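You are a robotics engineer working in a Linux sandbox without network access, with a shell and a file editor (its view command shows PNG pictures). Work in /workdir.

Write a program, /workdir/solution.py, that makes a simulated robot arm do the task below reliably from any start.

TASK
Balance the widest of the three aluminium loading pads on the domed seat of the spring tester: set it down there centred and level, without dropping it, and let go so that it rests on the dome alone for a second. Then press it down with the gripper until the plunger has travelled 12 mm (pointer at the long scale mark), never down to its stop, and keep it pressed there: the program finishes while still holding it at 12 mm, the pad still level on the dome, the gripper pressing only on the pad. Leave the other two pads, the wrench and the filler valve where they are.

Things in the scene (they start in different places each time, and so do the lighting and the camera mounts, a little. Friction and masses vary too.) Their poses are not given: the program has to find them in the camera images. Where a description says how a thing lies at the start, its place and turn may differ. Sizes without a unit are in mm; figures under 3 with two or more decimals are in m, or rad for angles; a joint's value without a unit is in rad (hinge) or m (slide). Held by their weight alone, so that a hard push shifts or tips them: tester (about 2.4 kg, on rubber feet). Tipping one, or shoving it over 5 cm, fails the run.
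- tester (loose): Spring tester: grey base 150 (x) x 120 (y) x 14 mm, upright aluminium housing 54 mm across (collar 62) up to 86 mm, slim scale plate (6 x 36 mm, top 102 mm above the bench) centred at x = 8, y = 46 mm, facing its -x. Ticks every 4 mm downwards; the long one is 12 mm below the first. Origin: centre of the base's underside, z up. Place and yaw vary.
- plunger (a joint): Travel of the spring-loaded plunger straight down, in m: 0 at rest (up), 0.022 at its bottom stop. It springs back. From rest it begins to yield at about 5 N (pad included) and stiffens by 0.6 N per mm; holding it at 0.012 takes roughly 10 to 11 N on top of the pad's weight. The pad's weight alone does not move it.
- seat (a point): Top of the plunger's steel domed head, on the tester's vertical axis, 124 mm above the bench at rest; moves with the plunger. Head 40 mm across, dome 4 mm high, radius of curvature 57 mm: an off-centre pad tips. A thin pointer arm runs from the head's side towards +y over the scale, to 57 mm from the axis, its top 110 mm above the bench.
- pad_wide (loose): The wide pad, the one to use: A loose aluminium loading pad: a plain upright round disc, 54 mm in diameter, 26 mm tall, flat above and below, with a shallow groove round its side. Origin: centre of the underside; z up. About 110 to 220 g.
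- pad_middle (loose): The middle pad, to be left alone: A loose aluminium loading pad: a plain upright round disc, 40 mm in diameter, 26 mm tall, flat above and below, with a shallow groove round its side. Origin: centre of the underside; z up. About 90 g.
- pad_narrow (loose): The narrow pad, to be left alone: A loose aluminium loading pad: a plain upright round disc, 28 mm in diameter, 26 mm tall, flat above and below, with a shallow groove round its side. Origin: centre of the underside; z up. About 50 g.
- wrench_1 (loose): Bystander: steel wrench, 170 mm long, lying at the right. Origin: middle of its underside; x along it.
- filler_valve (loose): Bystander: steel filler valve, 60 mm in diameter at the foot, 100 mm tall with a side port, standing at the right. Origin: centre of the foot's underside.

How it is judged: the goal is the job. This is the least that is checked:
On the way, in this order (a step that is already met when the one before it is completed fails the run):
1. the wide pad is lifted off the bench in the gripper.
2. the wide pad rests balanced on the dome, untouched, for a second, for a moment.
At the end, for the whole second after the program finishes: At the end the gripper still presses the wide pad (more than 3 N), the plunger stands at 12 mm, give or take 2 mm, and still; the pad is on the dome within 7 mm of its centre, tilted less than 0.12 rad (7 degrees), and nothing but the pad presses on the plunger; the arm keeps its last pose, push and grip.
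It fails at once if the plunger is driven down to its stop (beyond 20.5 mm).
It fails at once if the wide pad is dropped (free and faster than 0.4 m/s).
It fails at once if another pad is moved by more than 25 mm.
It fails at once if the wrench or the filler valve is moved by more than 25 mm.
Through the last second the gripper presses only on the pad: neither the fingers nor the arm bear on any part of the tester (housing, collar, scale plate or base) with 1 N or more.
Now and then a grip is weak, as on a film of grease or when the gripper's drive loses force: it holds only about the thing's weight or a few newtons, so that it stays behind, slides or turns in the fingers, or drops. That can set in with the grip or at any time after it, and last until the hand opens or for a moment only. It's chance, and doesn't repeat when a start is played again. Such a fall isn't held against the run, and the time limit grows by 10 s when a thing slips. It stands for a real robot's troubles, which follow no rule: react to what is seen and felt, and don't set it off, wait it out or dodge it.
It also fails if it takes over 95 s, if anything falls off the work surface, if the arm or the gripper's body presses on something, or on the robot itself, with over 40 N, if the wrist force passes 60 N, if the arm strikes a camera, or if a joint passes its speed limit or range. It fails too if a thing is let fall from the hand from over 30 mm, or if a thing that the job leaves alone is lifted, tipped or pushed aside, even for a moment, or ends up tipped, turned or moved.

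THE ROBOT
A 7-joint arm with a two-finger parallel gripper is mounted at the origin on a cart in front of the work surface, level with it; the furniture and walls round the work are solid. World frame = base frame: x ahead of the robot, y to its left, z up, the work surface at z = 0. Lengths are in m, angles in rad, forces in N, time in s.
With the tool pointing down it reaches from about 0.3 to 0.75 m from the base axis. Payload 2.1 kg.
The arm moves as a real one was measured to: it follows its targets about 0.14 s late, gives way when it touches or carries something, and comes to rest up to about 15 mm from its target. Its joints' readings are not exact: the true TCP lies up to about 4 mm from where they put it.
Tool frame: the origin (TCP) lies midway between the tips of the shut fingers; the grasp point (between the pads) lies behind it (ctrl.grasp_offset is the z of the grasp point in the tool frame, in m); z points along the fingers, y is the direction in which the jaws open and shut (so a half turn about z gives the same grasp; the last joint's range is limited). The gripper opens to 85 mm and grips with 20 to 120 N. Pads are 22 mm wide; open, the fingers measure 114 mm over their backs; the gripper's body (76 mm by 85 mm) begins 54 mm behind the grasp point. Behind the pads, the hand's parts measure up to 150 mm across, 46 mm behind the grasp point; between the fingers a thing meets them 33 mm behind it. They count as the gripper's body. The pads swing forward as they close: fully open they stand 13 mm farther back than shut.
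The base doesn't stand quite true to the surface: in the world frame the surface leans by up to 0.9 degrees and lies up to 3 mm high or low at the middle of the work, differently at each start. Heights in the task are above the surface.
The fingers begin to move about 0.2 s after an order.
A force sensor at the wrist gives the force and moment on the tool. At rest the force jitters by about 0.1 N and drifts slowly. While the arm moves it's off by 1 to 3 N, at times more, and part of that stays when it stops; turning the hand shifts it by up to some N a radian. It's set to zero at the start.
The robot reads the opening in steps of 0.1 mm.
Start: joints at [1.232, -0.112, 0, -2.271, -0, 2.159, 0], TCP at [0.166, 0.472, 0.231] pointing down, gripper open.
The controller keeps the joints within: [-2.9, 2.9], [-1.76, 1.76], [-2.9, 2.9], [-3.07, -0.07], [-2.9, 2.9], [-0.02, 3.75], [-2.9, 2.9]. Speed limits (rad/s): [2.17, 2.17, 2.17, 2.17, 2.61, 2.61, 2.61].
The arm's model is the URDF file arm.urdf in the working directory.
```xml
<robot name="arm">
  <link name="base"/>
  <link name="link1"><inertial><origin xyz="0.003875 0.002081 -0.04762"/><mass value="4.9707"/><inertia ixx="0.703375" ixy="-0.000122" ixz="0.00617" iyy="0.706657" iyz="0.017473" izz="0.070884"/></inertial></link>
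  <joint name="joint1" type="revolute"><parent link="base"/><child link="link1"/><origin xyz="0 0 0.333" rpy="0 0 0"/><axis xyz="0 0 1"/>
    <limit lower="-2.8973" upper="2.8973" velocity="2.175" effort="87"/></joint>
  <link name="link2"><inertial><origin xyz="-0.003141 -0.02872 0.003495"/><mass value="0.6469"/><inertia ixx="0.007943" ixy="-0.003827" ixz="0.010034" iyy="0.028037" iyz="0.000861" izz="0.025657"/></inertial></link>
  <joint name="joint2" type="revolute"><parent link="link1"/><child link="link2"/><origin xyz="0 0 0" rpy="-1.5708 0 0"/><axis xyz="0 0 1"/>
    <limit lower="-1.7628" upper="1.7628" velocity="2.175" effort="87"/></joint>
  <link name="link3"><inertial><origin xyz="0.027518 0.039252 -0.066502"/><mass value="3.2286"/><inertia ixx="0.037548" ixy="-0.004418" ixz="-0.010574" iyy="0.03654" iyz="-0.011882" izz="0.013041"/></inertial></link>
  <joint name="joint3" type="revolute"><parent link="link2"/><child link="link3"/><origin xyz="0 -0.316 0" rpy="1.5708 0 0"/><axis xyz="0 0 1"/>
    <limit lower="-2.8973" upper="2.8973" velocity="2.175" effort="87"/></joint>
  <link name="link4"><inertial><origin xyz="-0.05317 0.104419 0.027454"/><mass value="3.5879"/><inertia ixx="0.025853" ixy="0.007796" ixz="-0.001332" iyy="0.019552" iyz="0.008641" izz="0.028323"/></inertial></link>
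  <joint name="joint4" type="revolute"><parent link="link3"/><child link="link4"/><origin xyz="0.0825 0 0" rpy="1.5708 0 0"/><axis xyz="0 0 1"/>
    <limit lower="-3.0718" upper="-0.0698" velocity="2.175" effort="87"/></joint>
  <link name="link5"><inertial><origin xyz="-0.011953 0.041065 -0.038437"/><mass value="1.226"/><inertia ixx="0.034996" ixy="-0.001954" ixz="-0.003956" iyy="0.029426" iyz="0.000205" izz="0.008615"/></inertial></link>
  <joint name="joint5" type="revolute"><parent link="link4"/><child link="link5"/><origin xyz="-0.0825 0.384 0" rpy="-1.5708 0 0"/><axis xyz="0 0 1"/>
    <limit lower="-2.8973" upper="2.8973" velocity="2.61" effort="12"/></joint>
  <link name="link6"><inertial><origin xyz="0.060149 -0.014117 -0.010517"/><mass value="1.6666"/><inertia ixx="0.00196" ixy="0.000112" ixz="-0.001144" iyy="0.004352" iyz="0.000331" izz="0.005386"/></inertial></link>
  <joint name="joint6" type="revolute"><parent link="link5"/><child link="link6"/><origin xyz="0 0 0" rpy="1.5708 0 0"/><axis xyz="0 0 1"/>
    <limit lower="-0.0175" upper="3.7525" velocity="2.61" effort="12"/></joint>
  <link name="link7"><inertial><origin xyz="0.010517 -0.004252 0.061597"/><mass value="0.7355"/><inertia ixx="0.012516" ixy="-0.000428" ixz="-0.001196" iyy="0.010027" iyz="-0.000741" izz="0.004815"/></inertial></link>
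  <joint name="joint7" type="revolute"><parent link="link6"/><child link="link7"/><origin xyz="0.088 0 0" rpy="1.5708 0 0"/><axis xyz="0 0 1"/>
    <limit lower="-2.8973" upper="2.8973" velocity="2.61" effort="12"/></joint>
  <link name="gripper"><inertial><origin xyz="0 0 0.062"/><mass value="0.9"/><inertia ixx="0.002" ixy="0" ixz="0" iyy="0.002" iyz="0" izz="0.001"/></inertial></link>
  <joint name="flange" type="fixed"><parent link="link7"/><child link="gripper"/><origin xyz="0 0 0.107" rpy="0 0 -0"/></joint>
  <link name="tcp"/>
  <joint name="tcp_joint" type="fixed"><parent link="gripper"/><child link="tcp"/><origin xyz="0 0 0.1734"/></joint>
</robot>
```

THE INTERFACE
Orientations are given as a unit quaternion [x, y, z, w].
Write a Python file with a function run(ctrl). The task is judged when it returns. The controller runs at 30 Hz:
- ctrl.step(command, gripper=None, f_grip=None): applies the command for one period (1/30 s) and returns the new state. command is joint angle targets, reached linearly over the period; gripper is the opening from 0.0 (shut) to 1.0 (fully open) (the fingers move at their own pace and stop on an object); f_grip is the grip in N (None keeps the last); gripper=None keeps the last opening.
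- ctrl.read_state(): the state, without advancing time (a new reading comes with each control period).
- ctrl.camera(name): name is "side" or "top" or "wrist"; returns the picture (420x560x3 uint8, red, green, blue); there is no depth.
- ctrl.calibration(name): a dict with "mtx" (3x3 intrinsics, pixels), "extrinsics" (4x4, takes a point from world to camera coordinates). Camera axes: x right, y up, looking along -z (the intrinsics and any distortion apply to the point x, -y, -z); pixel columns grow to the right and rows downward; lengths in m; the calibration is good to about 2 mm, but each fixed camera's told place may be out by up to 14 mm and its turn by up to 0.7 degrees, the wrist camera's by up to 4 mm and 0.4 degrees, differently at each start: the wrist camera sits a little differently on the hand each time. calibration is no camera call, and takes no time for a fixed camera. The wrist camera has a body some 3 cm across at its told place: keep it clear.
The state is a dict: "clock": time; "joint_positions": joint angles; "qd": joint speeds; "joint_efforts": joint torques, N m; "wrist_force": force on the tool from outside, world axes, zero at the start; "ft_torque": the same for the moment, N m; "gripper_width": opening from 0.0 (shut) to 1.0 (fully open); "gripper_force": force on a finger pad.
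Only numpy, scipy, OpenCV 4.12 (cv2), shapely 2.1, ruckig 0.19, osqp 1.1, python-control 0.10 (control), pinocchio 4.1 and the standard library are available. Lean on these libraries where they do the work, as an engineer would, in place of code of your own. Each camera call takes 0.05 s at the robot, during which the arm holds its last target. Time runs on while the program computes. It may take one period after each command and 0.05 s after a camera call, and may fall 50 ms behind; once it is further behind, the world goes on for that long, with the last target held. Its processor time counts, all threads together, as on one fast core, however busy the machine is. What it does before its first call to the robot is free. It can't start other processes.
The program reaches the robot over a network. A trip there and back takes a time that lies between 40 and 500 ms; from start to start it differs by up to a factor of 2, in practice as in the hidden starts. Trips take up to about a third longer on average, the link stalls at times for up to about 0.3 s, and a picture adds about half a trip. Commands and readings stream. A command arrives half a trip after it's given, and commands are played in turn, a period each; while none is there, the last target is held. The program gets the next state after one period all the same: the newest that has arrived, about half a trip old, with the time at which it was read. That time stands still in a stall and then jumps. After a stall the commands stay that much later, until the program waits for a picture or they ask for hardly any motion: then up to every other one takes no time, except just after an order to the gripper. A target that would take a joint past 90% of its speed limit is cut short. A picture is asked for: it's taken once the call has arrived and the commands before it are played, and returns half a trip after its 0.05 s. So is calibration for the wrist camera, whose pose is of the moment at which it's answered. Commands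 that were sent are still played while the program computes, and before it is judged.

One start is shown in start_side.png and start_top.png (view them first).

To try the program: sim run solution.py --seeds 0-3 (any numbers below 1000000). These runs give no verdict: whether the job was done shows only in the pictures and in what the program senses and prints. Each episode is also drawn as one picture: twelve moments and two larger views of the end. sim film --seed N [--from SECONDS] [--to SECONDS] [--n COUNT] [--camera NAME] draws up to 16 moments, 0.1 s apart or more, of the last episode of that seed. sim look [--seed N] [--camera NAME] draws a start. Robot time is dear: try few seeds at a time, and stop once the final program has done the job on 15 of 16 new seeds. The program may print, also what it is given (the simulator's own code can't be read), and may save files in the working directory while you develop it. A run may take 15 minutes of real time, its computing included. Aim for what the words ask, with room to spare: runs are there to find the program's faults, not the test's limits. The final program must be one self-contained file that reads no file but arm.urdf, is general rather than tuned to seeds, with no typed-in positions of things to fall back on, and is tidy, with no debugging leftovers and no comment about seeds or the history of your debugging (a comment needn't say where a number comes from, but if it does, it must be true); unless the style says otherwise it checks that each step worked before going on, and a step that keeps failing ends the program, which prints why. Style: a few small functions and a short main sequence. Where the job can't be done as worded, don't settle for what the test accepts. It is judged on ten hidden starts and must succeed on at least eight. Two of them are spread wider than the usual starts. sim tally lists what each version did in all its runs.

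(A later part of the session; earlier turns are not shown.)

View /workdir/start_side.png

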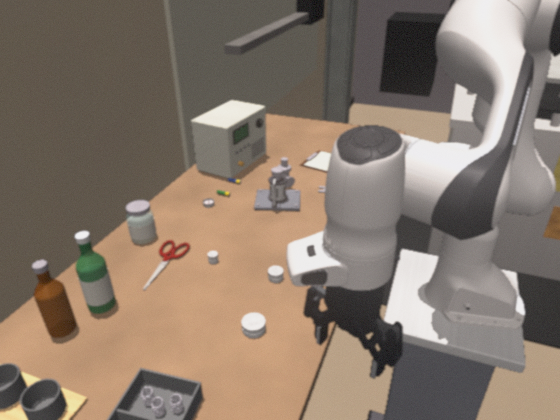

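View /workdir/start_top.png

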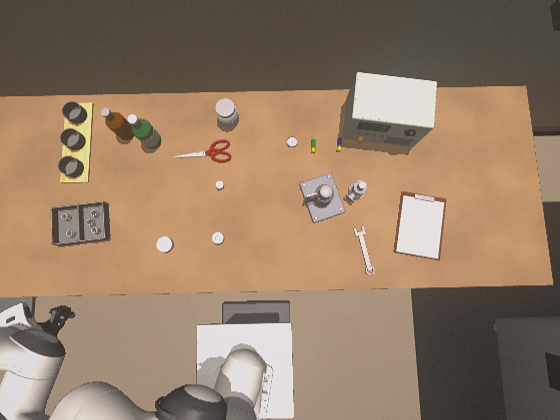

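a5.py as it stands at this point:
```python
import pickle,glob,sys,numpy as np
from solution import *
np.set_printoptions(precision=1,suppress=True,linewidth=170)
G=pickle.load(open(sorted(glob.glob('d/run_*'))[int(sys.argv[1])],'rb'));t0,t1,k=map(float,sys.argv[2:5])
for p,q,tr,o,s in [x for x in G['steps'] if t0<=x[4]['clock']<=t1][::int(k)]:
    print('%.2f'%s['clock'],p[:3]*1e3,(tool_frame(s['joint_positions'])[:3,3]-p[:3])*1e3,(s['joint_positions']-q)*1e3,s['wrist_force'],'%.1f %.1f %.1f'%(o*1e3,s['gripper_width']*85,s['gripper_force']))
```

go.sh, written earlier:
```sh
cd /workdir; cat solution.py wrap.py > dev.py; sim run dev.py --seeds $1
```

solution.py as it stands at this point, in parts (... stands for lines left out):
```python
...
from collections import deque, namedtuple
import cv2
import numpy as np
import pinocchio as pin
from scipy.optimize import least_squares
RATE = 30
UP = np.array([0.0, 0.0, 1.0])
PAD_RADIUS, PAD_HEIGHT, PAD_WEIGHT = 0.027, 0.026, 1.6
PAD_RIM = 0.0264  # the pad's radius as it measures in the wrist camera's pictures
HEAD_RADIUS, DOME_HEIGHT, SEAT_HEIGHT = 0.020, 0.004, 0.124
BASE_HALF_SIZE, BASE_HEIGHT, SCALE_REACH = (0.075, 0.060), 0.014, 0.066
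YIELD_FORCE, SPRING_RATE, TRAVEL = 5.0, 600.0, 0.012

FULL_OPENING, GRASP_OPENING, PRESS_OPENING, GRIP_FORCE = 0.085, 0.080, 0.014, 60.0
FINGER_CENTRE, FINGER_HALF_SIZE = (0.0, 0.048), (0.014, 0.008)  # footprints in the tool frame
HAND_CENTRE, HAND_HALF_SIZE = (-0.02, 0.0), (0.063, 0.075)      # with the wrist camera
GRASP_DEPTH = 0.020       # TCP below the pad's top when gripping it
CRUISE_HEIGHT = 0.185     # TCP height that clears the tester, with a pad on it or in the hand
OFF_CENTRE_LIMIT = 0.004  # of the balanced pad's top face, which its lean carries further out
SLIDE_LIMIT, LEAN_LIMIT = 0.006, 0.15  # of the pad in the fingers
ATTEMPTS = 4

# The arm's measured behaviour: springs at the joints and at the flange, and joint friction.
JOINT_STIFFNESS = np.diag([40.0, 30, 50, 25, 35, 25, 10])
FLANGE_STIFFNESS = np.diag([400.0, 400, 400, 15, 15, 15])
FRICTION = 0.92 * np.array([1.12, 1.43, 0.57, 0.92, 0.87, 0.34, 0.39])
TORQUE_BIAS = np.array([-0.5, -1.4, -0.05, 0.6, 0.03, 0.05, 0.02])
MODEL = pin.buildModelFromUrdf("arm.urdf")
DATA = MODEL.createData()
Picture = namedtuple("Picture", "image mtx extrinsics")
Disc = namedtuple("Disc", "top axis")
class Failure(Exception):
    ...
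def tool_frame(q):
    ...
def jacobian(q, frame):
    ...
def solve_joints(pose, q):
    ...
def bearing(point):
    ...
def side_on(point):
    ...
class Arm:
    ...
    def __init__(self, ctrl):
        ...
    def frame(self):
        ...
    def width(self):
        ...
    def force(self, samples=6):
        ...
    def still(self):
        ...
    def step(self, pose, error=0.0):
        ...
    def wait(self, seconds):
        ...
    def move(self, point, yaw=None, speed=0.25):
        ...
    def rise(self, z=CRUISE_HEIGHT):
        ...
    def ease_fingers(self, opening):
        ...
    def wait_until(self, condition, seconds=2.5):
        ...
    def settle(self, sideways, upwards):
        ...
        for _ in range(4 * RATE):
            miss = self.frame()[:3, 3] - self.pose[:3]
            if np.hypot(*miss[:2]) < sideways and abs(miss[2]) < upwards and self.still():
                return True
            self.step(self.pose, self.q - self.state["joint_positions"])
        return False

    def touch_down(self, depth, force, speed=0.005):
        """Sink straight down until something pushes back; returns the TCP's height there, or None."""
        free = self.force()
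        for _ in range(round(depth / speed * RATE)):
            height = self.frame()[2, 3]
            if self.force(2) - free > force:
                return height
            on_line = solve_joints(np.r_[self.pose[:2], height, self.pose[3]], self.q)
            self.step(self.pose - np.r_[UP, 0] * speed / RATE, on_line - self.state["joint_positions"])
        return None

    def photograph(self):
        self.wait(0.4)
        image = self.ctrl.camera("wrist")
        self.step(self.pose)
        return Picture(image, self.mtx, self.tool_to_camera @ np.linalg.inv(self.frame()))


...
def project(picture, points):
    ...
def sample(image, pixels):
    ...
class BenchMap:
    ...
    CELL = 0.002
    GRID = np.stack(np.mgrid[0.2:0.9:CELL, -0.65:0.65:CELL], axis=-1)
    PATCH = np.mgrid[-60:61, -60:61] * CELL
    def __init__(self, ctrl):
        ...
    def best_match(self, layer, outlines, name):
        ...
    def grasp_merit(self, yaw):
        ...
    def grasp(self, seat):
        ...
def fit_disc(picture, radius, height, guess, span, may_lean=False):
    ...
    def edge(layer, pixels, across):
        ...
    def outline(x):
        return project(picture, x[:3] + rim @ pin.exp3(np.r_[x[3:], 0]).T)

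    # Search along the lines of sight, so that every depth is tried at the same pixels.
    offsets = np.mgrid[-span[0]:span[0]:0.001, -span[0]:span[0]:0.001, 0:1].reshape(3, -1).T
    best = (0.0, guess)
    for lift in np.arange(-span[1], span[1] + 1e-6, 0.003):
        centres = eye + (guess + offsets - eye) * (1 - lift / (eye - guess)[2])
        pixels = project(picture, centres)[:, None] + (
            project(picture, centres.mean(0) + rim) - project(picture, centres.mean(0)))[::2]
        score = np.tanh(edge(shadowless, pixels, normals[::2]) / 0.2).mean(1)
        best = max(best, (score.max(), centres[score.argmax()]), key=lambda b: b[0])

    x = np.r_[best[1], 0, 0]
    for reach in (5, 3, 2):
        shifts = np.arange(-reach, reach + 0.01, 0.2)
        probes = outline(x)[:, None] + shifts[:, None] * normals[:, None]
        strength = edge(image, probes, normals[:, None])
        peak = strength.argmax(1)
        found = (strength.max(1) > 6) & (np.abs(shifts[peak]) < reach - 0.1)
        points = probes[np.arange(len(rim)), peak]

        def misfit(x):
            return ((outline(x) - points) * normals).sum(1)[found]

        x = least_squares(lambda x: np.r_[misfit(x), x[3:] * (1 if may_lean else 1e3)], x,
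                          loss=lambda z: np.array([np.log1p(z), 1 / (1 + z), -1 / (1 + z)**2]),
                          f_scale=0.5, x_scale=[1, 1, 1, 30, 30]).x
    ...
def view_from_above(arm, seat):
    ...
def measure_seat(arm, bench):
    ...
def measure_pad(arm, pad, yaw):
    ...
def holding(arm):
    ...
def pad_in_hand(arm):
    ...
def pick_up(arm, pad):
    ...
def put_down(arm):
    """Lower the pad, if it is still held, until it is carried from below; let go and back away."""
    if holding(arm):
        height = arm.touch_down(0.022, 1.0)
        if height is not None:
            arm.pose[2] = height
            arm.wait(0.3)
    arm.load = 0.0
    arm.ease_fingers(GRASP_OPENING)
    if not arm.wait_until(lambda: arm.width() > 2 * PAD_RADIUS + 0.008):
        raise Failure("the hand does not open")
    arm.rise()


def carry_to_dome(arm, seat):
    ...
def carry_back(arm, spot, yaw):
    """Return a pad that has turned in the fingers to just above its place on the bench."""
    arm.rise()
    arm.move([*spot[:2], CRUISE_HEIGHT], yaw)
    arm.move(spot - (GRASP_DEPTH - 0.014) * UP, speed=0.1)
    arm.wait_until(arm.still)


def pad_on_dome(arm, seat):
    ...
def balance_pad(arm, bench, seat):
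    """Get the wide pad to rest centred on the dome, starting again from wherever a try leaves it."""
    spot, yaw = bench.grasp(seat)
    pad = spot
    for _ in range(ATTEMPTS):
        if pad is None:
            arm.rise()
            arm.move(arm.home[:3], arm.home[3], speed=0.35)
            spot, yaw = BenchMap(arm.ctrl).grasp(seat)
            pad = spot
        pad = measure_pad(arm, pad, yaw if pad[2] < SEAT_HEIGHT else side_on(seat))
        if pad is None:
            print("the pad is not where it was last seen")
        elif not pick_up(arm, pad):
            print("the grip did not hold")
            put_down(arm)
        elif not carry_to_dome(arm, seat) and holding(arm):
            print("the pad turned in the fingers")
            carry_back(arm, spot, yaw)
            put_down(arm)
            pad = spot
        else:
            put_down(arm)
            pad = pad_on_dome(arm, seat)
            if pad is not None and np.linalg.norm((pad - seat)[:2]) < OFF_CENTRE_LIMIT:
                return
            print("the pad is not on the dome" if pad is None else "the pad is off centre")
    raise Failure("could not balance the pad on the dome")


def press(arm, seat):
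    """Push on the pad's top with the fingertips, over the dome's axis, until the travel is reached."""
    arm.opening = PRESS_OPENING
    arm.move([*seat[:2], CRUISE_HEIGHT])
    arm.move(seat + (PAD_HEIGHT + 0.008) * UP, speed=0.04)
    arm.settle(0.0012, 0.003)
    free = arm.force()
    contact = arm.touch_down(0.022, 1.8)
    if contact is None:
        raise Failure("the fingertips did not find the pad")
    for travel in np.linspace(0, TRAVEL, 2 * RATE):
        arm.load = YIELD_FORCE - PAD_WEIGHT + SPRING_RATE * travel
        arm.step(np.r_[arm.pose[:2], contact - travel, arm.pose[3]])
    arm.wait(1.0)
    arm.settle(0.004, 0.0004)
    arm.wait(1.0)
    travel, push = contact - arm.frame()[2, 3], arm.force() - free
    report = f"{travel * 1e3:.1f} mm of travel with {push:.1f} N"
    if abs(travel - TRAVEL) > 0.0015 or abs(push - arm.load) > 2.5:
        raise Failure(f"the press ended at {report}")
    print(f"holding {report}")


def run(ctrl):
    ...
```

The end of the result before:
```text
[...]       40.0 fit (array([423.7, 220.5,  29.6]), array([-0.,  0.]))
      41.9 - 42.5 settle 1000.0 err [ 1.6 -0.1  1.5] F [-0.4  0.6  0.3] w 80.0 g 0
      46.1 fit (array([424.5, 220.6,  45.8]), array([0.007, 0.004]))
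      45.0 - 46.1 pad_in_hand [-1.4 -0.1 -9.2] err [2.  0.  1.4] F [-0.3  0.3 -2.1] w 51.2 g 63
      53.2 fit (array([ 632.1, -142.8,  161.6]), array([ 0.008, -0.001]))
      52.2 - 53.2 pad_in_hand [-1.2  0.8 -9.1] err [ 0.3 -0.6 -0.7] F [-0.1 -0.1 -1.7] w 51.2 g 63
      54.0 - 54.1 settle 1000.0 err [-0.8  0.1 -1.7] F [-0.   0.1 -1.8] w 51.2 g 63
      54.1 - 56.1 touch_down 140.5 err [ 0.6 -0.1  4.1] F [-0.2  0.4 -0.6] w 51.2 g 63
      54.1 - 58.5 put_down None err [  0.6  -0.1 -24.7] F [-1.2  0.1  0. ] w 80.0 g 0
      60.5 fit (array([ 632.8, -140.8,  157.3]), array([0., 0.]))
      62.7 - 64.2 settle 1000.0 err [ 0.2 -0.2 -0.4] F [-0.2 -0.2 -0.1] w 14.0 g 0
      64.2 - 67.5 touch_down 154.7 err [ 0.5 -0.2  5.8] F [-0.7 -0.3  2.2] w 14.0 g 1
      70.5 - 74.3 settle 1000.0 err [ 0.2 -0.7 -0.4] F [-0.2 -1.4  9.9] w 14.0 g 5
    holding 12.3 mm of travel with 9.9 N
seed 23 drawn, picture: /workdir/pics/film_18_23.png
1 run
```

```bash
cd /workdir; python3 a5.py -2 52 58.2 3; python3 chk.py -2 -1;  python3 a5.py -1 67 76 8
```

```text
52.21 [426.9  31.3 138.4] [-0.4 -0.8  2.6] [ 3.9 -8.6 -6.2 -2.   0.  -3.9  0.7] [ 0.1 -0.2 -1.5] 0.0 51.4 62.7
52.32 [426.9  31.3 138.4] [-0.4 -0.8  2.5] [ 3.9 -8.5 -6.2 -2.   0.  -3.8  0.7] [ 0.4 -0.2 -1.6] 0.0 51.4 62.7
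52.42 [426.9  31.3 138.5] [-0.3 -0.8  2.4] [ 3.8 -8.1 -6.2 -2.   0.  -3.4  0.7] [ 0.4 -0.1 -1.9] 0.0 51.4 62.7
52.52 [426.8  31.4 138.8] [-0.3 -0.8  2.2] [ 3.8 -7.4 -6.2 -1.9  0.  -2.7  0.6] [ 0.4 -0.  -1.7] 0.0 51.4 62.7
52.61 [426.7  31.4 139.1] [-0.2 -0.8  1.9] [ 3.7 -6.5 -6.2 -1.9  0.  -1.8  0.5] [ 0.4 -0.1 -1.6] 0.0 51.4 62.7
52.72 [426.6  31.4 139.3] [-0.1 -0.9  1.6] [ 3.6 -5.8 -6.2 -1.9  0.  -1.1  0.4] [ 0.4 -0.1 -1.5] 0.0 51.4 62.7
52.81 [426.6  31.4 139.5] [-0.1 -0.9  1.5] [ 3.6 -5.4 -6.2 -1.9  0.  -0.7  0.4] [ 0.4 -0.2 -1.5] 0.0 51.4 62.7
52.92 [426.6  31.4 139.5] [-0.1 -0.9  1.5] [ 3.6 -5.3 -6.2 -1.9  0.  -0.6  0.3] [ 0.4 -0.2 -1.6] 0.0 51.4 62.7
53.02 [426.6  31.4 139.5] [-0.1 -0.9  1.5] [ 3.6 -5.3 -6.2 -1.9  0.  -0.6  0.4] [ 0.3  0.1 -1.6] 0.0 51.4 62.7
53.10 [426.6  31.4 139.5] [-0.1 -0.9  1.5] [ 3.6 -5.4 -6.2 -1.9  0.  -0.6  0.4] [ 0.3 -0.1 -1.4] 0.0 51.4 62.7
53.21 [426.6  31.4 139.5] [ 0.  -0.9  1.6] [ 3.6 -5.7 -6.2 -1.9  0.  -0.6  0.4] [ 0.4 -0.2 -2.1] 0.0 51.4 62.7
53.31 [426.6  31.4 139.3] [ 0.1 -0.8  2. ] [ 3.8 -6.6 -6.2 -1.7  0.  -1.2  0.3] [ 0.4 -0.1 -2. ] 0.0 51.4 62.7
53.42 [426.6  31.4 138.8] [ 0.1 -0.7  2.7] [ 4.  -8.2 -6.2 -1.4  0.  -2.8  0.3] [ 0.4 -0.1 -1.5] 0.0 51.4 62.7
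53.52 [426.6  31.4 138.3] [ 0.1 -0.6  3.2] [ 4.  -9.3 -6.  -0.9  0.  -4.4  0.4] [ 0.3  0.1 -1.8] 0.0 51.4 62.7
53.62 [426.6  31.4 137.8] [ 0.1 -0.2  3.7] [  4.  -10.4  -5.   -0.6   0.   -5.9   0.4] [ 0.2  0.5 -1.6] 0.0 51.4 62.7
53.71 [426.6  31.4 137.3] [0.1 0.2 4.2] [  3.9 -11.5  -3.8  -0.2   0.   -7.4   0.4] [ 0.3  0.  -1.6] 0.0 51.4 62.7
53.81 [426.6  31.4 136.8] [0.  0.5 4.7] [  3.7 -12.6  -2.8   0.2   0.   -8.9   0.5] [ 0.5 -0.1 -1.7] 0.0 51.4 62.7
53.91 [426.6  31.4 136.3] [0.  0.5 5.2] [  3.3 -13.7  -2.3   0.6   0.  -10.4   0.5] [ 0.2 -0.2 -1.8] 0.0 51.4 62.7
54.01 [426.6  31.4 135.8] [0.  0.5 5.7] [  2.9 -14.9  -2.1   1.    0.  -11.9   0.5] [ 0.3 -0.1 -1.7] 0.0 51.4 62.7
54.12 [426.6  31.4 135.3] [-0.1  0.4  6. ] [  2.7 -15.9  -2.    1.    0.  -13.2   0.5] [ 0.3 -0.1 -1.7] 0.0 51.4 62.7
54.21 [426.6  31.4 134.8] [-0.2  0.3  6.2] [  2.7 -16.6  -2.    0.7   0.  -13.6   0.5] [ 0.3  0.1 -1.2] 0.0 51.4 62.7
54.31 [426.6  31.4 134.3] [-0.4  0.3  6.2] [  2.6 -17.   -2.    0.3   0.  -13.7   0.5] [ 0.5  0.2 -1.2] 0.0 51.4 62.7
54.41 [426.6  31.4 133.8] [-0.5  0.3  6.1] [  2.5 -17.   -1.9   0.1   0.  -13.9   0.5] [ 0.5  0.3 -1.8] 0.0 51.4 62.7
54.52 [426.6  31.4 133.3] [-0.7  0.3  5.9] [  2.3 -16.7  -1.7  -0.    0.  -14.1   0.5] [ 0.6 -0.1 -2.1] 0.0 51.4 62.7
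54.62 [426.6  31.4 132.8] [-0.8  0.2  5.7] [  2.  -16.4  -1.5  -0.    0.  -14.4   0.5] [ 0.8 -0.1 -1.9] 0.0 51.4 62.7
54.71 [426.6  31.4 132.3] [-0.9  0.2  5.7] [  1.8 -16.3  -1.4   0.1   0.  -14.9   0.5] [ 0.4 -0.  -2. ] 0.0 51.4 62.7
54.82 [426.6  31.4 131.8] [-0.9  0.2  5.6] [  1.6 -15.9  -1.2   0.5   0.  -15.3   0.5] [ 0.4  0.4 -1.6] 0.0 51.4 62.7
54.92 [426.6  31.4 131.3] [-0.9  0.1  5.6] [  1.4 -15.5  -1.    0.9   0.  -15.9   0.5] [ 0.2  0.1 -1.6] 0.0 51.4 62.7
55.02 [426.6  31.4 130.8] [-1.   0.1  5.5] [  1.2 -15.1  -0.9   1.2   0.  -16.5   0.5] [ 0.1 -0.2 -1.6] 0.0 51.4 62.7
55.12 [426.6  31.4 130.3] [-1.   0.1  5.4] [  1.  -14.6  -0.7   1.6   0.  -17.    0.5] [ 0.6 -0.  -1.4] 0.0 51.4 62.7
55.21 [426.6  31.4 129.8] [-1.   0.   5.3] [  0.8 -14.3  -0.6   2.    0.  -17.5   0.5] [ 0.4  0.2 -1.5] 0.0 51.4 62.7
55.32 [426.6  31.4 129.3] [-1.   0.   5.2] [  0.7 -13.6  -0.5   2.3   0.  -17.8   0.5] [ 0.4  0.1 -1.3] 0.0 51.4 62.7
55.42 [426.6  31.4 128.8] [-1.   0.   5.1] [  0.6 -13.1  -0.4   2.7   0.  -18.1   0.5] [-0.1  0.2 -1.3] 0.0 51.4 62.7
55.52 [426.6  31.4 133.6] [-0.9  0.  -0. ] [ 0.4 -1.2 -0.3 -0.8  0.  -2.5  0.5] [-0.   0.1 -0.2] 0.0 51.4 62.8
55.61 [426.6  31.4 133.6] [-0.7  0.   0. ] [ 0.4 -1.2 -0.2 -0.8  0.  -1.9  0.5] [ 0.3 -0.1 -0.5] 0.0 51.4 62.8
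55.72 [426.6  31.4 133.6] [-0.6  0.  -0. ] [ 0.3 -1.2 -0.1 -1.1  0.  -1.   0.5] [ 0.  -0.1  0.1] 0.0 51.4 62.8
55.82 [426.6  31.4 133.6] [-0.5  0.  -0.1] [ 0.2 -1.2 -0.1 -1.4  0.   0.1  0.5] [-0.1  0.2  0.7] 51.4 51.4 62.8
55.92 [426.6  31.4 133.6] [-0.3  0.  -0.1] [ 0.2 -1.2 -0.  -1.7  0.   1.2  0.5] [-0.3 -0.   0.9] 54.4 51.4 62.8
56.01 [426.6  31.4 133.6] [-0.3  0.  -0.1] [ 0.1 -1.2  0.  -1.8  0.   1.4  0.5] [-0.1  0.1  1.2] 57.4 51.4 62.8
56.11 [426.6  31.4 133.6] [-0.3  0.   0.1] [ 0.1 -1.6  0.  -1.7  0.   1.1  0.5] [ 0.3 -0.2 -0.9] 60.3 51.4 62.8
56.21 [426.6  31.4 133.6] [-0.7 -0.   0.1] [ 0.1 -2.1  0.  -1.7  0.  -0.7  0.5] [ 0.4 -0.1 -1. ] 63.3 51.4 62.8
56.32 [426.6  31.4 133.6] [-1.3 -0.1  0. ] [ 0.1 -2.3  0.  -1.7  0.  -3.2  0.5] [ 0.2 -0.  -0.2] 66.2 51.4 62.8
56.42 [426.6  31.4 133.6] [-1.4 -0.1  0. ] [ 0.1 -2.3  0.  -1.7  0.  -3.3  0.5] [ 0.4  0.  -0.3] 69.2 51.4 62.8
56.51 [426.6  31.4 133.6] [-1.7 -0.1 -0.1] [ 0.1 -2.3  0.  -1.7  0.  -4.4  0.5] [ 0.3  0.3 -0.9] 72.1 53.3 7.5
56.62 [426.6  31.4 133.6] [-1.7 -0.1  0. ] [ 0.  -2.7  0.  -1.7  0.  -4.9  0.5] [ 0.3  0.1 -0. ] 75.1 56.7 0.0
56.72 [426.6  31.4 133.6] [-1.6 -0.1  0.2] [ 0.  -3.1  0.  -1.6  0.  -4.9  0.5] [ 0.6 -0.2 -0.1] 78.0 59.7 0.0
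56.81 [426.6  31.4 133.6] [-1.5 -0.1  0.4] [ 0.  -3.4  0.  -1.6  0.  -4.9  0.5] [ 0.7 -0.2 -0. ] 80.0 62.1 0.0
56.91 [426.6  31.4 133.9] [-1.5 -0.1  0.1] [ 0.  -2.9  0.  -1.8  0.  -4.   0.5] [ 0.4 -0.  -0. ] 80.0 65.1 0.0
57.02 [426.6  31.4 135.7] [-1.5 -0.1 -1.7] [ 0.   1.2  0.  -3.2  0.   1.5  0.5] [ 0.4 -0.   0.1] 80.0 68.6 0.0
57.12 [426.6  31.4 139.7] [-1.5 -0.1 -5.7] [ 0.  10.2  0.  -6.4  0.  13.6  0.5] [ 0.5 -0.1 -0. ] 80.0 71.5 0.0
57.22 [426.6  31.4 145.9] [ -1.5  -0.1 -11.9] [  0.   23.6   0.  -11.5   0.   32.2   0.5] [0.4 0.  0.1] 80.0 74.5 0.0
57.31 [426.6  31.4 153.7] [ -1.5  -0.1 -19.6] [  0.   39.9   0.  -18.5   0.   55.4   0.5] [ 0.6 -0.1 -0.1] 80.0 76.9 0.0
57.42 [426.6  31.4 162.1] [ -1.5  -0.1 -28. ] [  0.   56.9   0.  -26.6   0.   80.6   0.5] [ 0.7 -0.2 -0.4] 80.0 80.0 0.0
57.51 [426.6  31.4 170.2] [ -1.5  -0.1 -35.6] [  0.   71.6   0.  -34.4   0.  102.7   0.5] [ 0.5 -0.6 -0.7] 80.0 80.0 0.0
57.62 [426.6  31.4 177. ] [ -1.6  -0.1 -40.3] [  0.   80.1   0.  -39.1   0.  114.5   0.5] [ 0.3 -0.  -0.1] 80.0 80.0 0.0
57.72 [426.6  31.4 181.8] [ -1.5  -0.1 -40.9] [  0.   80.5   0.  -39.5   0.  113.9   0.5] [ 0.7 -0.1  0.4] 80.0 80.0 0.0
57.82 [426.6  31.4 184.3] [ -1.4  -0.1 -36.9] [  0.   72.2   0.  -35.5   0.  100.6   0.5] [ 0.4 -0.4 -0.4] 80.0 80.0 0.0
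57.91 [426.6  31.4 185. ] [ -1.2  -0.1 -30.1] [  0.   58.3   0.  -28.9   0.   80.1   0.5] [ 1.2 -1.1 -0.8] 80.0 80.0 0.0
58.02 [426.6  31.7 185. ] [ -1.   -0.3 -20.4] [ -0.5  38.8   0.  -19.9   0.   52.6  -0. ] [ 1.3 -0.2 -0.1] 80.0 80.0 0.0
58.12 [426.5  34.3 185. ] [ -0.9  -2.9 -12. ] [ -6.6  21.3   0.  -12.9   0.   29.7  -6.2] [ 0.3 -0.2 -0.2] 80.0 80.0 0.0
run -2 seat [426.9  31.3 124.4] seat-base [  1.6  -0.2 114.8] [26 26 30 28]
    hand base shift [ 0.7 -0.  -0. ] pad-seat [ 1.  -1.4 33.5] corrected [ 0.4 -1.4 33.6] [ 9 30 19 30]
    hand base shift [ 0.7 -0.   0.1] pad-seat [ 0.2 -1.  33.5] corrected [-0.5 -1.  33.4] [ 9 30 20 30]
    dome base shift [-0.1 -0.1 -0.2] pad-seat [-4.3  0.2 25.5] corrected [-4.1  0.2 25.8] [26 19 30 24]
    hand base shift [ 0.4  0.3 -0.1] pad-seat [-4.2  0.6 24.8] corrected [-4.5  0.2 24.9] [ 9 30 30 30]
    hand base shift [ 0.6  0.  -0.1] pad-seat [-4.9  0.1 40.4] corrected [-5.5  0.1 40.4] [ 8 30 21 30]
    hand base shift [ 0.6 -0.   0. ] pad-seat [-1.2  0.2 31. ] corrected [-1.8  0.2 31. ] [ 9 30 20 30]
    dome base shift [-0.1 -0.1 -0.2] pad-seat [-1.7  1.1 26. ] corrected [-1.6  1.3 26.2] [26 19 30 24]
    end  base shift [ 0.3 -0.  -0.1] [ 9 30 27 30] (array([-0.6,  0.2, 14.3]), array([ 0.1, -0.1])) finger force 5.205896955449134
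run -1 seat [ 632.8 -142.9  131.4] seat-base [ -0.2   0.1 114.9] [30 26 30 30]
    hand base shift [ 0.4 -0.5  0.4] pad-seat [-0.7  0.1 30.2] corrected [-1.1  0.6 29.8] [30  1 30 30]
    dome base shift [-0.1 -0.1 -0.1] pad-seat [-0.   2.1 25.9] corrected [ 0.1  2.2 26. ] [20 25 30 30]
    end  base shift [-0.  -0.3  0. ] [30  7 30 30] (array([ 0.6,  1.1, 14. ]), array([0. , 0.1])) finger force 5.024068392813206
67.02 [ 632.8 -142.9  151.4] [ 0.3 -0.2  3.6] [-0.2 -4.4  0.1  2.8  0.  -6.2 -0.1] [-0.4 -0.2  0.9] 14.0 14.0 0.4
67.27 [ 632.8 -142.9  150.1] [ 0.3 -0.2  4.8] [-0.2 -6.1  0.1  3.5  0.  -8.  -0.1] [-0.5 -0.1  1.4] 14.0 14.0 0.7
67.54 [ 632.8 -142.9  154.7] [ 0.5 -0.2 -0. ] [-0.2 -0.2  0.1 -1.   0.   3.2 -0.1] [-0.5 -0.3  1.9] 14.0 14.0 1.1
67.81 [ 632.8 -142.9  153.1] [ 0.6 -0.2  1.5] [-0.3 -2.3  0.1 -0.2  0.   1.  -0.1] [-0.6 -0.3  2.6] 14.0 14.0 1.4
68.08 [ 632.8 -142.9  151.5] [ 0.4 -0.3  2.9] [-0.4 -4.3  0.1  0.6  0.  -1.8 -0.1] [-0.2 -0.6  3.3] 14.0 14.0 1.6
68.34 [ 632.8 -142.9  149.8] [ 0.3 -0.4  2.6] [-0.6 -3.4  0.1  1.7  0.  -3.6 -0.1] [-0.1 -0.4  4.4] 14.0 14.0 2.1
68.62 [ 632.8 -142.9  148.2] [ 0.3 -0.7  2.5] [-1.  -2.4  0.1  3.  -0.  -4.7 -0.1] [ 0.1 -0.9  5.1] 14.0 14.0 2.6
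68.88 [ 632.8 -142.9  146.6] [ 0.3 -0.8  2.4] [-1.1 -2.2  0.1  3.3  0.  -5.1 -0.1] [ 0.2 -0.8  6.2] 14.0 14.0 3.1
69.14 [ 632.8 -142.9  144.9] [ 0.2 -0.8  2.5] [-1.2 -2.2  0.1  3.3  0.  -5.2 -0.1] [ 0.  -0.8  7.6] 14.0 14.0 3.6
69.42 [ 632.8 -142.9  143.3] [ 0.2 -0.9  2.4] [-1.3 -2.2  0.1  3.2  0.  -5.1 -0.1] [ 0.1 -1.   8.4] 14.0 14.0 4.1
69.67 [ 632.8 -142.9  142.7] [ 0.2 -0.9  1.4] [-1.3 -0.9  0.1  2.4  0.  -3.1 -0.1] [ 0.2 -0.9  9. ] 14.0 14.0 4.6
69.95 [ 632.8 -142.9  142.7] [ 0.2 -0.9 -0.3] [-1.3  1.3  0.1  1.2  0.   0.4 -0.1] [-0.2 -0.8  9.8] 14.0 14.0 5.1
70.21 [ 632.8 -142.9  142.7] [ 0.2 -0.9 -0.9] [-1.4  2.1  0.1  0.9  0.   1.4 -0.1] [-0.1 -0.8 10.2] 14.0 14.0 5.2
70.47 [ 632.8 -142.9  142.7] [ 0.2 -0.9 -0.9] [-1.4  2.1  0.1  0.9  0.   1.4 -0.1] [-0.1 -0.7 10.2] 14.0 14.0 5.2
70.74 [ 632.8 -142.9  142.7] [ 0.2 -0.9 -0.9] [-1.4  2.1  0.1  0.9  0.   1.4 -0.1] [-0.1 -0.8 10.2] 14.0 14.0 5.2
71.02 [ 632.8 -142.9  142.7] [ 0.2 -0.9 -0.9] [-1.4  2.1  0.1  0.9  0.   1.4 -0.1] [-0.2 -0.8 10.2] 14.0 14.0 5.2
71.28 [ 632.8 -142.9  142.7] [ 0.2 -0.9 -0.9] [-1.4  2.1  0.1  0.9  0.   1.4 -0.1] [ 0.  -0.8 10.1] 14.0 14.0 5.2
71.55 [ 632.8 -142.9  142.7] [ 0.2 -0.9 -0.9] [-1.4  2.1  0.1  0.9  0.   1.4 -0.1] [-0.1 -0.6 10.3] 14.0 14.0 5.2
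71.82 [ 632.8 -142.9  142.7] [ 0.2 -0.9 -0.9] [-1.4  2.1  0.1  0.9  0.   1.4 -0.1] [-0.  -0.8 10. ] 14.0 14.0 5.2
72.08 [ 632.8 -142.9  142.7] [ 0.2 -0.9 -0.9] [-1.4  2.1  0.1  0.9  0.   1.4 -0.1] [-0.  -0.8  9.9] 14.0 14.0 5.2
72.35 [ 632.8 -142.9  142.7] [ 0.2 -0.9 -0.9] [-1.4  2.1  0.1  0.9  0.   1.4 -0.1] [-0.  -0.6 10. ] 14.0 14.0 5.2
72.61 [ 632.8 -142.9  142.7] [ 0.2 -0.9 -0.9] [-1.4  2.1  0.1  0.9  0.   1.4 -0.1] [ 0.  -0.8  9.9] 14.0 14.0 5.2
72.88 [ 632.8 -142.9  142.7] [ 0.2 -0.9 -0.8] [-1.3  2.1  0.1  0.9  0.   1.4 -0.1] [-0.3 -0.9 10.1] 14.0 14.0 5.2
73.14 [ 632.8 -142.9  142.7] [ 0.2 -0.9 -0.8] [-1.3  1.9  0.1  0.8 -0.   1.4 -0.1] [-0.2 -0.9 10. ] 14.0 14.0 5.2
73.42 [ 632.8 -142.9  142.7] [ 0.2 -0.8 -0.7] [-1.3  1.7  0.1  0.7  0.   1.4 -0.1] [-0.  -1.2  9.9] 14.0 14.0 5.1
73.68 [ 632.8 -142.9  142.7] [ 0.2 -0.8 -0.6] [-1.2  1.5  0.1  0.6  0.   1.4 -0.1] [-0.1 -1.1  9.9] 14.0 14.0 5.1
73.94 [ 632.8 -142.9  142.7] [ 0.2 -0.8 -0.5] [-1.1  1.3  0.1  0.5  0.   1.4 -0.1] [-0.2 -1.2 10.2] 14.0 14.0 5.1
74.21 [ 632.8 -142.9  142.7] [ 0.2 -0.7 -0.4] [-1.1  1.2  0.1  0.5  0.   1.3 -0.1] [-0.2 -1.3  9.8] 14.0 14.0 5.1
74.47 [ 632.8 -142.9  142.7] [ 0.2 -0.7 -0.4] [-1.   1.   0.1  0.5  0.   1.2 -0.1] [-0.3 -1.5  9.8] 14.0 14.0 5.0
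74.75 [ 632.8 -142.9  142.7] [ 0.2 -0.6 -0.3] [-0.9  0.9  0.1  0.4  0.   1.2 -0.1] [ 0.  -1.5  9.7] 14.0 14.0 5.0
75.02 [ 632.8 -142.9  142.7] [ 0.2 -0.6 -0.3] [-0.9  0.9  0.1  0.4  0.   1.1 -0.1] [-0.1 -1.5  9.8] 14.0 14.0 5.0
75.28 [ 632.8 -142.9  142.7] [ 0.2 -0.6 -0.3] [-0.9  0.9  0.1  0.4  0.   1.1 -0.1] [-0.1 -1.6  9.7] 14.0 14.0 5.0
75.55 [ 632.8 -142.9  142.7] [ 0.2 -0.6 -0.3] [-0.9  0.9  0.1  0.5  0.   1.1 -0.1] [-0.1 -1.5  9.9] 14.0 14.0 5.0
```

```bash
cd /workdir; python3 - <<'E'
s=open('solution.py').read()
def R(a,b):
    global s
    assert s.count(a)==1,a
    s=s.replace(a,b)
a=s.index('    def touch_down');b=s.index('    def photograph')
s=s[:a]+'''    def touch_down(self, force, depth=0.025, speed=0.005):
        """Sink straight down until something pushes back, and stay there; tells whether it did."""
        free = self.force()
        for _ in range(round(depth / speed * RATE)):
            here = np.r_[self.pose[:2], self.frame()[2, 3], self.pose[3]]
            on_line = solve_joints(here, self.q)
            if self.force(2) - free > force:
                # With no friction fed forward, the joints' own friction keeps the hand from wandering.
                self.pose, self.q, self.sense = here, on_line, np.zeros(7)
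                return True
            self.step(self.pose - [0, 0, speed / RATE, 0], on_line - self.state["joint_positions"])
        return False

'''+s[b:]
R('''    if holding(arm):
        height = arm.touch_down(0.022, 1.0)
        if height is not None:
            arm.pose[2] = height
            arm.wait(0.3)
''','''    if holding(arm) and not arm.touch_down(1.2):
        raise Failure("found nothing to set the pad down on")
''')
R('''    contact = arm.touch_down(0.022, 1.8)
    if contact is None:
        raise Failure("the fingertips did not find the pad")
''','''    if not arm.touch_down(1.8):
        raise Failure("the fingertips did not find the pad")
    contact = arm.pose[2]
''')
R('def touch_down(self, force, depth=0.025,','def touch_down(self, force, depth=0.03,')
R('settle(0.004, 0.0004)','settle(0.004, 0.0006)')
R('OFF_CENTRE_LIMIT = 0.004','OFF_CENTRE_LIMIT = 0.005')
R('''loss=lambda z: np.array([np.log1p(z), 1 / (1 + z), -1 / (1 + z)**2]),
                          f_scale''','''loss="cauchy", f_scale''')
R('(GRASP_DEPTH - 0.014) * UP','GRASP_DEPTH * UP + 0.018 * UP')
a=s.index('        pad = measure_pad(arm, pad, yaw if');b=s.index('def press')
s=s[:a]+'''        on_bench = pad[2] < SEAT_HEIGHT
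        pad = measure_pad(arm, pad, yaw if on_bench else side_on(seat))
        if pad is None:
            print("the pad is not where it was last seen")
            continue
        spot = pad if on_bench else spot
        if not pick_up(arm, pad):
            print("the grip did not hold")
            put_down(arm)
        elif not carry_to_dome(arm, seat) and holding(arm):
            print("the pad turned in the fingers")
            carry_back(arm, spot, yaw)
            put_down(arm)
            pad = spot
        else:
            put_down(arm)
            pad = pad_on_dome(arm, seat)
            if pad is None:
                print("the pad is not on the dome")
                continue
            off_centre = np.linalg.norm((pad - seat)[:2])
            print(f"the pad rests on the dome, its top {off_centre * 1e3:.1f} mm off centre")
            if off_centre < OFF_CENTRE_LIMIT:
                return
    raise Failure("could not balance the pad on the dome")


'''+s[b:]
open('solution.py','w').write(s)
E
sh go.sh 8; sh go.sh 29; python3 chk.py -2 -1; python3 a5.py -2 25 31 4
```

```text
seed 8: ran (43.92 s, 0.36 s of it while the program computed)
  peaks (forces smoothed over 0.04 s; joint_speed as a share of its limit): {'wrist_N': 10.3, 'joint_speed': 0.44}
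  printed:
      4.4 fit (array([426.9,  31.3, 120.4]), array([0., 0.]))
      7.1 fit (array([594.9, 150.5,  28.2]), array([-0., -0.]))
      10.0 fit (array([595.6, 149.8,  27. ]), array([ 0., -0.]))
      11.9 - 12.5 settle 1000.0 err [ 0.8 -0.2  0.5] F [0.2 0.  0.2] w 80.0 g 0
      16.1 fit (array([597.7, 149.3,  43.8]), array([ 0.008, -0.006]))
      15.0 - 16.1 pad_in_hand [ 0.3 -0.4 -8.1] err [ 1.6 -0.   0.9] F [ 0.2  0.3 -1.7] w 51.6 g 63
      22.4 fit (array([427.9,  29.9, 157.9]), array([ 0.011, -0.002]))
      21.3 - 22.4 pad_in_hand [ 0.4 -0.2 -8. ] err [ 0.4 -1.2  1.5] F [ 0.3 -0.2 -1.6] w 51.6 g 63
      23.1 - 24.5 settle 1000.0 err [ 0.6 -0.5  1.3] F [ 0.5  0.  -1.4] w 51.6 g 63
      24.5 - 26.5 touch_down 1000.0 err [ 0. -0.  0.] F [ 0.7  0.3 -0. ] w 51.6 g 63
      24.5 - 28.7 put_down None err [  0.6   0.  -27. ] F [ 0.1 -0.2 -0.3] w 80.0 g 0
      30.7 fit (array([427.4,  33. , 150.3]), array([-0.,  0.]))
    the pad rests on the dome, its top 1.8 mm off centre
      33.0 - 34.3 settle 1000.0 err [-0.1 -1.1  0.5] F [ 0.3 -0.3 -0.1] w 14.0 g 0
      34.3 - 37.1 touch_down 1000.0 err [0.3 0.1 0. ] F [-0.  -0.5  1.8] w 14.0 g 1
      40.0 - 40.1 settle 1000.0 err [0.4 0.1 0.1] F [ 0.4 -1.1 10.2] w 14.0 g 5
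    holding 11.9 mm of travel with 10.2 N
seed 8 drawn, picture: /workdir/pics/film_19_8.png
1 run
seed 29: ran (47.48 s, 0.38 s of it while the program computed)
  peaks (forces smoothed over 0.04 s; joint_speed as a share of its limit): {'wrist_N': 10.4, 'joint_speed': 0.44}
  printed:
      5.2 fit (array([ 422.8, -113.6,  122.7]), array([0., 0.]))
      8.5 fit (array([544. , 226.5,  24.7]), array([ 0., -0.]))
      11.5 fit (array([544.4, 226. ,  24.1]), array([0., 0.]))
      13.4 - 14.1 settle 1000.0 err [0.7 0.8 0.7] F [-0.3  0.2 -0.2] w 80.0 g 0
      17.9 fit (array([545.1, 226.1,  41.5]), array([0.002, 0.011]))
      16.7 - 17.9 pad_in_hand [-0.9 -1.3 -7.8] err [1.5 1.  1.2] F [-0.3  0.  -1.6] w 51.4 g 63
      25.2 fit (array([ 421.4, -114.9,  160.7]), array([0.007, 0.01 ]))
      23.9 - 25.2 pad_in_hand [-1.4 -0.4 -7.8] err [-0.2 -1.1  1.7] F [-0.1 -0.1 -1.4] w 51.4 g 63
      25.9 - 26.7 settle 1000.0 err [-0.6 -0.4  2. ] F [ 0.3 -0.1 -1.3] w 51.4 g 63
      26.7 - 28.9 touch_down 1000.0 err [0.2 0.1 0. ] F [-0.4  0.4  0. ] w 51.4 g 63
      26.7 - 31.2 put_down None err [  0.4   0.  -35.8] F [ 0.2 -0.4 -1. ] w 80.0 g 0
      33.4 fit (array([ 425.6, -113. ,  152.2]), array([0., 0.]))
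    the pad rests on the dome, its top 2.9 mm off centre
      35.6 - 37.2 settle 1000.0 err [-0.5 -0.9  0.3] F [0.1 0.1 0.5] w 14.0 g 0
      37.2 - 40.4 touch_down 1000.0 err [0.1 0.1 0. ] F [-0.7  0.   2.1] w 14.0 g 1
      43.4 - 43.4 settle 1000.0 err [ 0.5 -0.   0.2] F [ 0.1 -0.6 11. ] w 14.0 g 5
    holding 11.8 mm of travel with 10.6 N
seed 29 drawn, picture: /workdir/pics/film_20_29.png
1 run
run -2 seat [426.9  31.3 124.4] seat-base [  1.6  -0.2 114.8] [26 26 30 28]
    hand base shift [0.7 0.  0.1] pad-seat [ 1.  -1.4 33.5] corrected [ 0.3 -1.4 33.5] [ 9 30 19 30]
    dome base shift [-0.1 -0.  -0.4] pad-seat [ 0.5  1.7 25.9] corrected [ 0.6  1.7 26.3] [26 19 30 24]
    end  base shift [ 0.2 -0.  -0.1] [10 30 27 30] (array([ 1.6,  1.6, 14.6]), array([0., 0.])) finger force 5.116518958238885
run -1 seat [ 422.8 -113.6  126.7] seat-base [  0.1   1.6 115.5] [26 26 30 30]
    hand base shift [-0.1  0.1  0.5] pad-seat [-1.4 -1.2 33.9] corrected [-1.3 -1.3 33.4] [30  4 30 30]
    dome base shift [-0.1 -0.1  0.2] pad-seat [ 2.8  0.6 25.4] corrected [ 2.9  0.8 25.3] [15 26 28 30]
    end  base shift [-0.5  0.2  0.2] [30  7 30 30] (array([ 3.5,  0. , 13.8]), array([0. , 0.1])) finger force 5.182804630603641
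25.01 [426.5  31.5 135.7] [ 0.2 -0.1  3.6] [-1.2 -8.1  1.   2.2  0.  -8.9 -1. ] [ 0.3 -0.2 -1.4] 0.0 51.6 62.7
25.15 [426.5  31.5 135.1] [ 0.1 -0.1  4. ] [-1.  -9.6  1.   1.8  0.  -9.7 -1.1] [ 0.5 -0.  -1.6] 0.0 51.6 62.7
25.27 [426.5  31.5 134.4] [-0.1 -0.   4.2] [ -0.9 -10.7   0.9   1.4  -0.  -10.3  -1.1] [ 0.5  0.4 -1.5] 0.0 51.6 62.7
25.41 [426.5  31.5 133.7] [-0.2 -0.   4.2] [ -0.8 -11.    0.9   1.    0.  -10.3  -1. ] [ 0.3 -0.2 -1.5] 0.0 51.6 62.7
25.54 [426.5  31.5 133.1] [-0.2 -0.   4.2] [ -0.6 -11.    0.7   1.    0.  -10.4  -1.1] [ 0.4  0.  -1.8] 0.0 51.6 62.7
25.68 [426.5  31.5 132.4] [-0.2  0.   4.1] [ -0.5 -10.7   0.6   1.1   0.  -10.5  -1.1] [ 0.7 -0.3 -1.4] 0.0 51.6 62.7
25.81 [426.5  31.5 131.7] [-0.2 -0.   4.1] [ -0.4 -10.7   0.5   1.3   0.  -10.8  -1.1] [ 0.2 -0.1 -1.1] 0.0 51.6 62.7
25.95 [426.5  31.5 131.1] [-0.2 -0.   4.1] [ -0.3 -10.5   0.4   1.5   0.  -11.   -1.1] [ 0.4 -0.1 -1.4] 0.0 51.6 62.7
26.08 [426.5  31.5 130.4] [-0.2 -0.   4.1] [ -0.3 -10.4   0.3   1.7   0.  -11.3  -1.1] [ 0.4  0.1 -1.4] 0.0 51.6 62.7
26.22 [426.5  31.5 129.7] [-0.2 -0.   4.1] [ -0.2 -10.2   0.2   1.9   0.  -11.5  -1.1] [ 0.3  0.3 -1.7] 0.0 51.6 62.7
26.35 [426.5  31.5 129.1] [-0.1 -0.   4.1] [ -0.1 -10.1   0.1   2.1   0.  -11.7  -1.1] [ 0.6  0.1 -1.5] 0.0 51.6 62.7
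26.48 [426.5  31.5 128.4] [-0.1 -0.   4.2] [ -0.1 -10.    0.1   2.4   0.  -11.9  -1. ] [ 0.2  0.2 -0.1] 0.0 51.6 62.8
26.62 [426.5  31.5 132.6] [0.2 0.  0.1] [-0.1 -0.3  0.  -0.6  0.   1.7 -0.9] [ 0.4  0.1 -0.9] 53.5 51.6 62.8
26.75 [426.5  31.5 132.6] [0.4 0.  0. ] [-0.  -0.1 -0.  -0.6  0.   2.6 -0.8] [0.2 0.1 0.1] 57.4 51.6 62.8
26.88 [426.5  31.5 132.6] [ 0.6  0.  -0. ] [-0.   0.2 -0.  -0.6  0.   3.5 -0.7] [-0.   0.3  0.2] 61.4 51.6 62.8
27.02 [426.5  31.5 132.6] [ 0.8  0.1 -0.1] [ 0.   0.4 -0.  -0.7  0.   4.3 -0.6] [0.2 0.1 0.5] 65.3 51.6 62.8
27.15 [426.5  31.5 132.6] [ 0.8  0.1 -0. ] [ 0.   0.4 -0.  -0.6  0.   4.2 -0.6] [0.1 0.1 0.5] 69.2 51.6 62.8
27.28 [426.5  31.5 132.6] [ 0.7  0.1 -0.1] [ 0.   0.4 -0.  -0.7  0.   4.2 -0.6] [ 0.5 -0.   0.5] 73.1 54.8 0.0
27.42 [426.5  31.5 132.6] [ 0.7  0.1 -0.1] [ 0.   0.4 -0.  -0.7  0.   4.2 -0.6] [0.5 0.3 0.1] 77.1 58.8 0.0
27.54 [426.5  31.5 132.6] [ 0.7  0.1 -0.1] [ 0.   0.4 -0.  -0.7  0.   4.2 -0.6] [0.5 0.1 0.2] 80.0 62.2 0.0
27.68 [426.5  31.5 133.3] [ 0.7  0.  -0.8] [ 0.   2.  -0.  -1.2  0.   6.3 -0.6] [0.3 0.2 0.1] 80.0 66.1 0.0
27.82 [426.5  31.5 137.2] [ 0.7  0.1 -4.7] [ 0.  10.9 -0.  -4.2  0.  18.2 -0.6] [0.6 0.1 0.1] 80.0 70.6 0.0
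27.94 [426.5  31.5 145.1] [  0.7   0.1 -12.6] [  0.   28.2  -0.  -10.7   0.   42.   -0.6] [0.4 0.1 0.1] 80.0 74.0 0.0
28.07 [426.5  31.5 155.9] [  0.7   0.1 -23.4] [  0.   50.7  -0.  -20.4   0.   74.3  -0.6] [0.4 0.3 0.1] 80.0 78.0 0.0
28.22 [426.5  31.5 167.3] [  0.3   0.  -34.7] [  0.   72.9  -0.  -31.3   0.  105.4  -0.6] [-0.1 -0.1  0.2] 80.0 80.0 0.0
28.35 [426.5  31.5 176.9] [ -0.   -0.  -41.8] [  0.   86.3  -0.  -37.9   0.  122.4  -0.6] [ 0.5  0.2 -1. ] 80.0 80.0 0.0
28.48 [426.5  31.5 182.8] [  0.2   0.  -41.2] [  0.   84.4  -0.  -36.9   0.  117.5  -0.6] [ 0.7  0.5 -1. ] 80.0 80.0 0.0
28.61 [426.5  31.5 184.9] [  0.5   0.  -33.7] [  0.   69.   -0.  -29.5   0.   94.1  -0.6] [ 1.   0.2 -0.7] 80.0 80.0 0.0
28.75 [426.5  31.7 185. ] [  0.7  -0.2 -21. ] [ -0.5  43.1  -0.  -17.8   0.   57.6  -1.1] [-0.  -1.7 -0.2] 80.0 80.0 0.0
28.88 [426.3  36.1 185. ] [ 0.8 -4.5 -9.8] [-10.7  19.8  -0.   -8.8   0.   27.5 -11.3] [ 1.4 -0.2 -0.1] 80.0 80.0 0.0
29.02 [425.5  47.7 185. ] [  1.4 -16.2  -2.1] [-38.    2.4  -0.   -4.2   0.    7.9 -38.6] [ 1.2 -0.3  0.3] 80.0 80.0 0.0
29.15 [423.8  64.4 185. ] [  2.8 -33.    1.1] [-77.2  -6.8  -0.   -4.2   0.    0.2 -77.8] [ 0.2 -0.1  0.4] 80.0 80.0 0.0
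29.27 [421.4  81.1 185. ] [  5.  -49.6   1.4] [-116.3   -9.1   -0.    -5.6    0.    -0.9 -117. ] [ 0.4 -0.2 -0.2] 80.0 80.0 0.0
29.42 [419.4  92.6 185. ] [  6.8 -58.8   1.4] [-138.2  -10.1   -0.    -6.7    0.    -1.  -138.2] [-0.1 -1.  -0.2] 80.0 80.0 0.0
29.54 [418.5  96.9 185. ] [  6.8 -54.8   1.2] [-128.8  -10.    -0.    -7.     0.    -1.  -127.5] [ 0.4 -0.  -0.9] 80.0 80.0 0.0
29.68 [418.5  97.2 185. ] [  5.2 -39.4   0.8] [-92.6  -8.3  -0.   -6.4   0.   -1.  -91.2] [ 0.  -0.9 -0.6] 80.0 80.0 0.0
29.82 [418.5  97.2 185. ] [  2.6 -20.2   0.6] [-47.4  -6.1  -0.   -4.6   0.   -1.  -47. ] [ 0.2 -0.6  0. ] 80.0 80.0 0.0
29.95 [418.5  97.2 185. ] [ 0.2 -5.9  0.5] [-13.5  -4.5  -0.   -3.1   0.   -1.  -14.6] [-0.7  0.9  0.2] 80.0 80.0 0.0
30.76 [418.5  97.1 185. ] [-1.3  1.6  0.5] [ 4.4 -3.7 -0.1 -2.4  0.  -1.   2.5] [0.3 0.  0.1] 14.0 80.0 0.0
30.89 [419.   94.6 185. ] [-1.8  4.1  0.5] [10.3 -3.5 -0.1 -2.2  0.  -1.   8.4] [ 0.4 -0.2  0.1] 14.0 80.0 0.0
```

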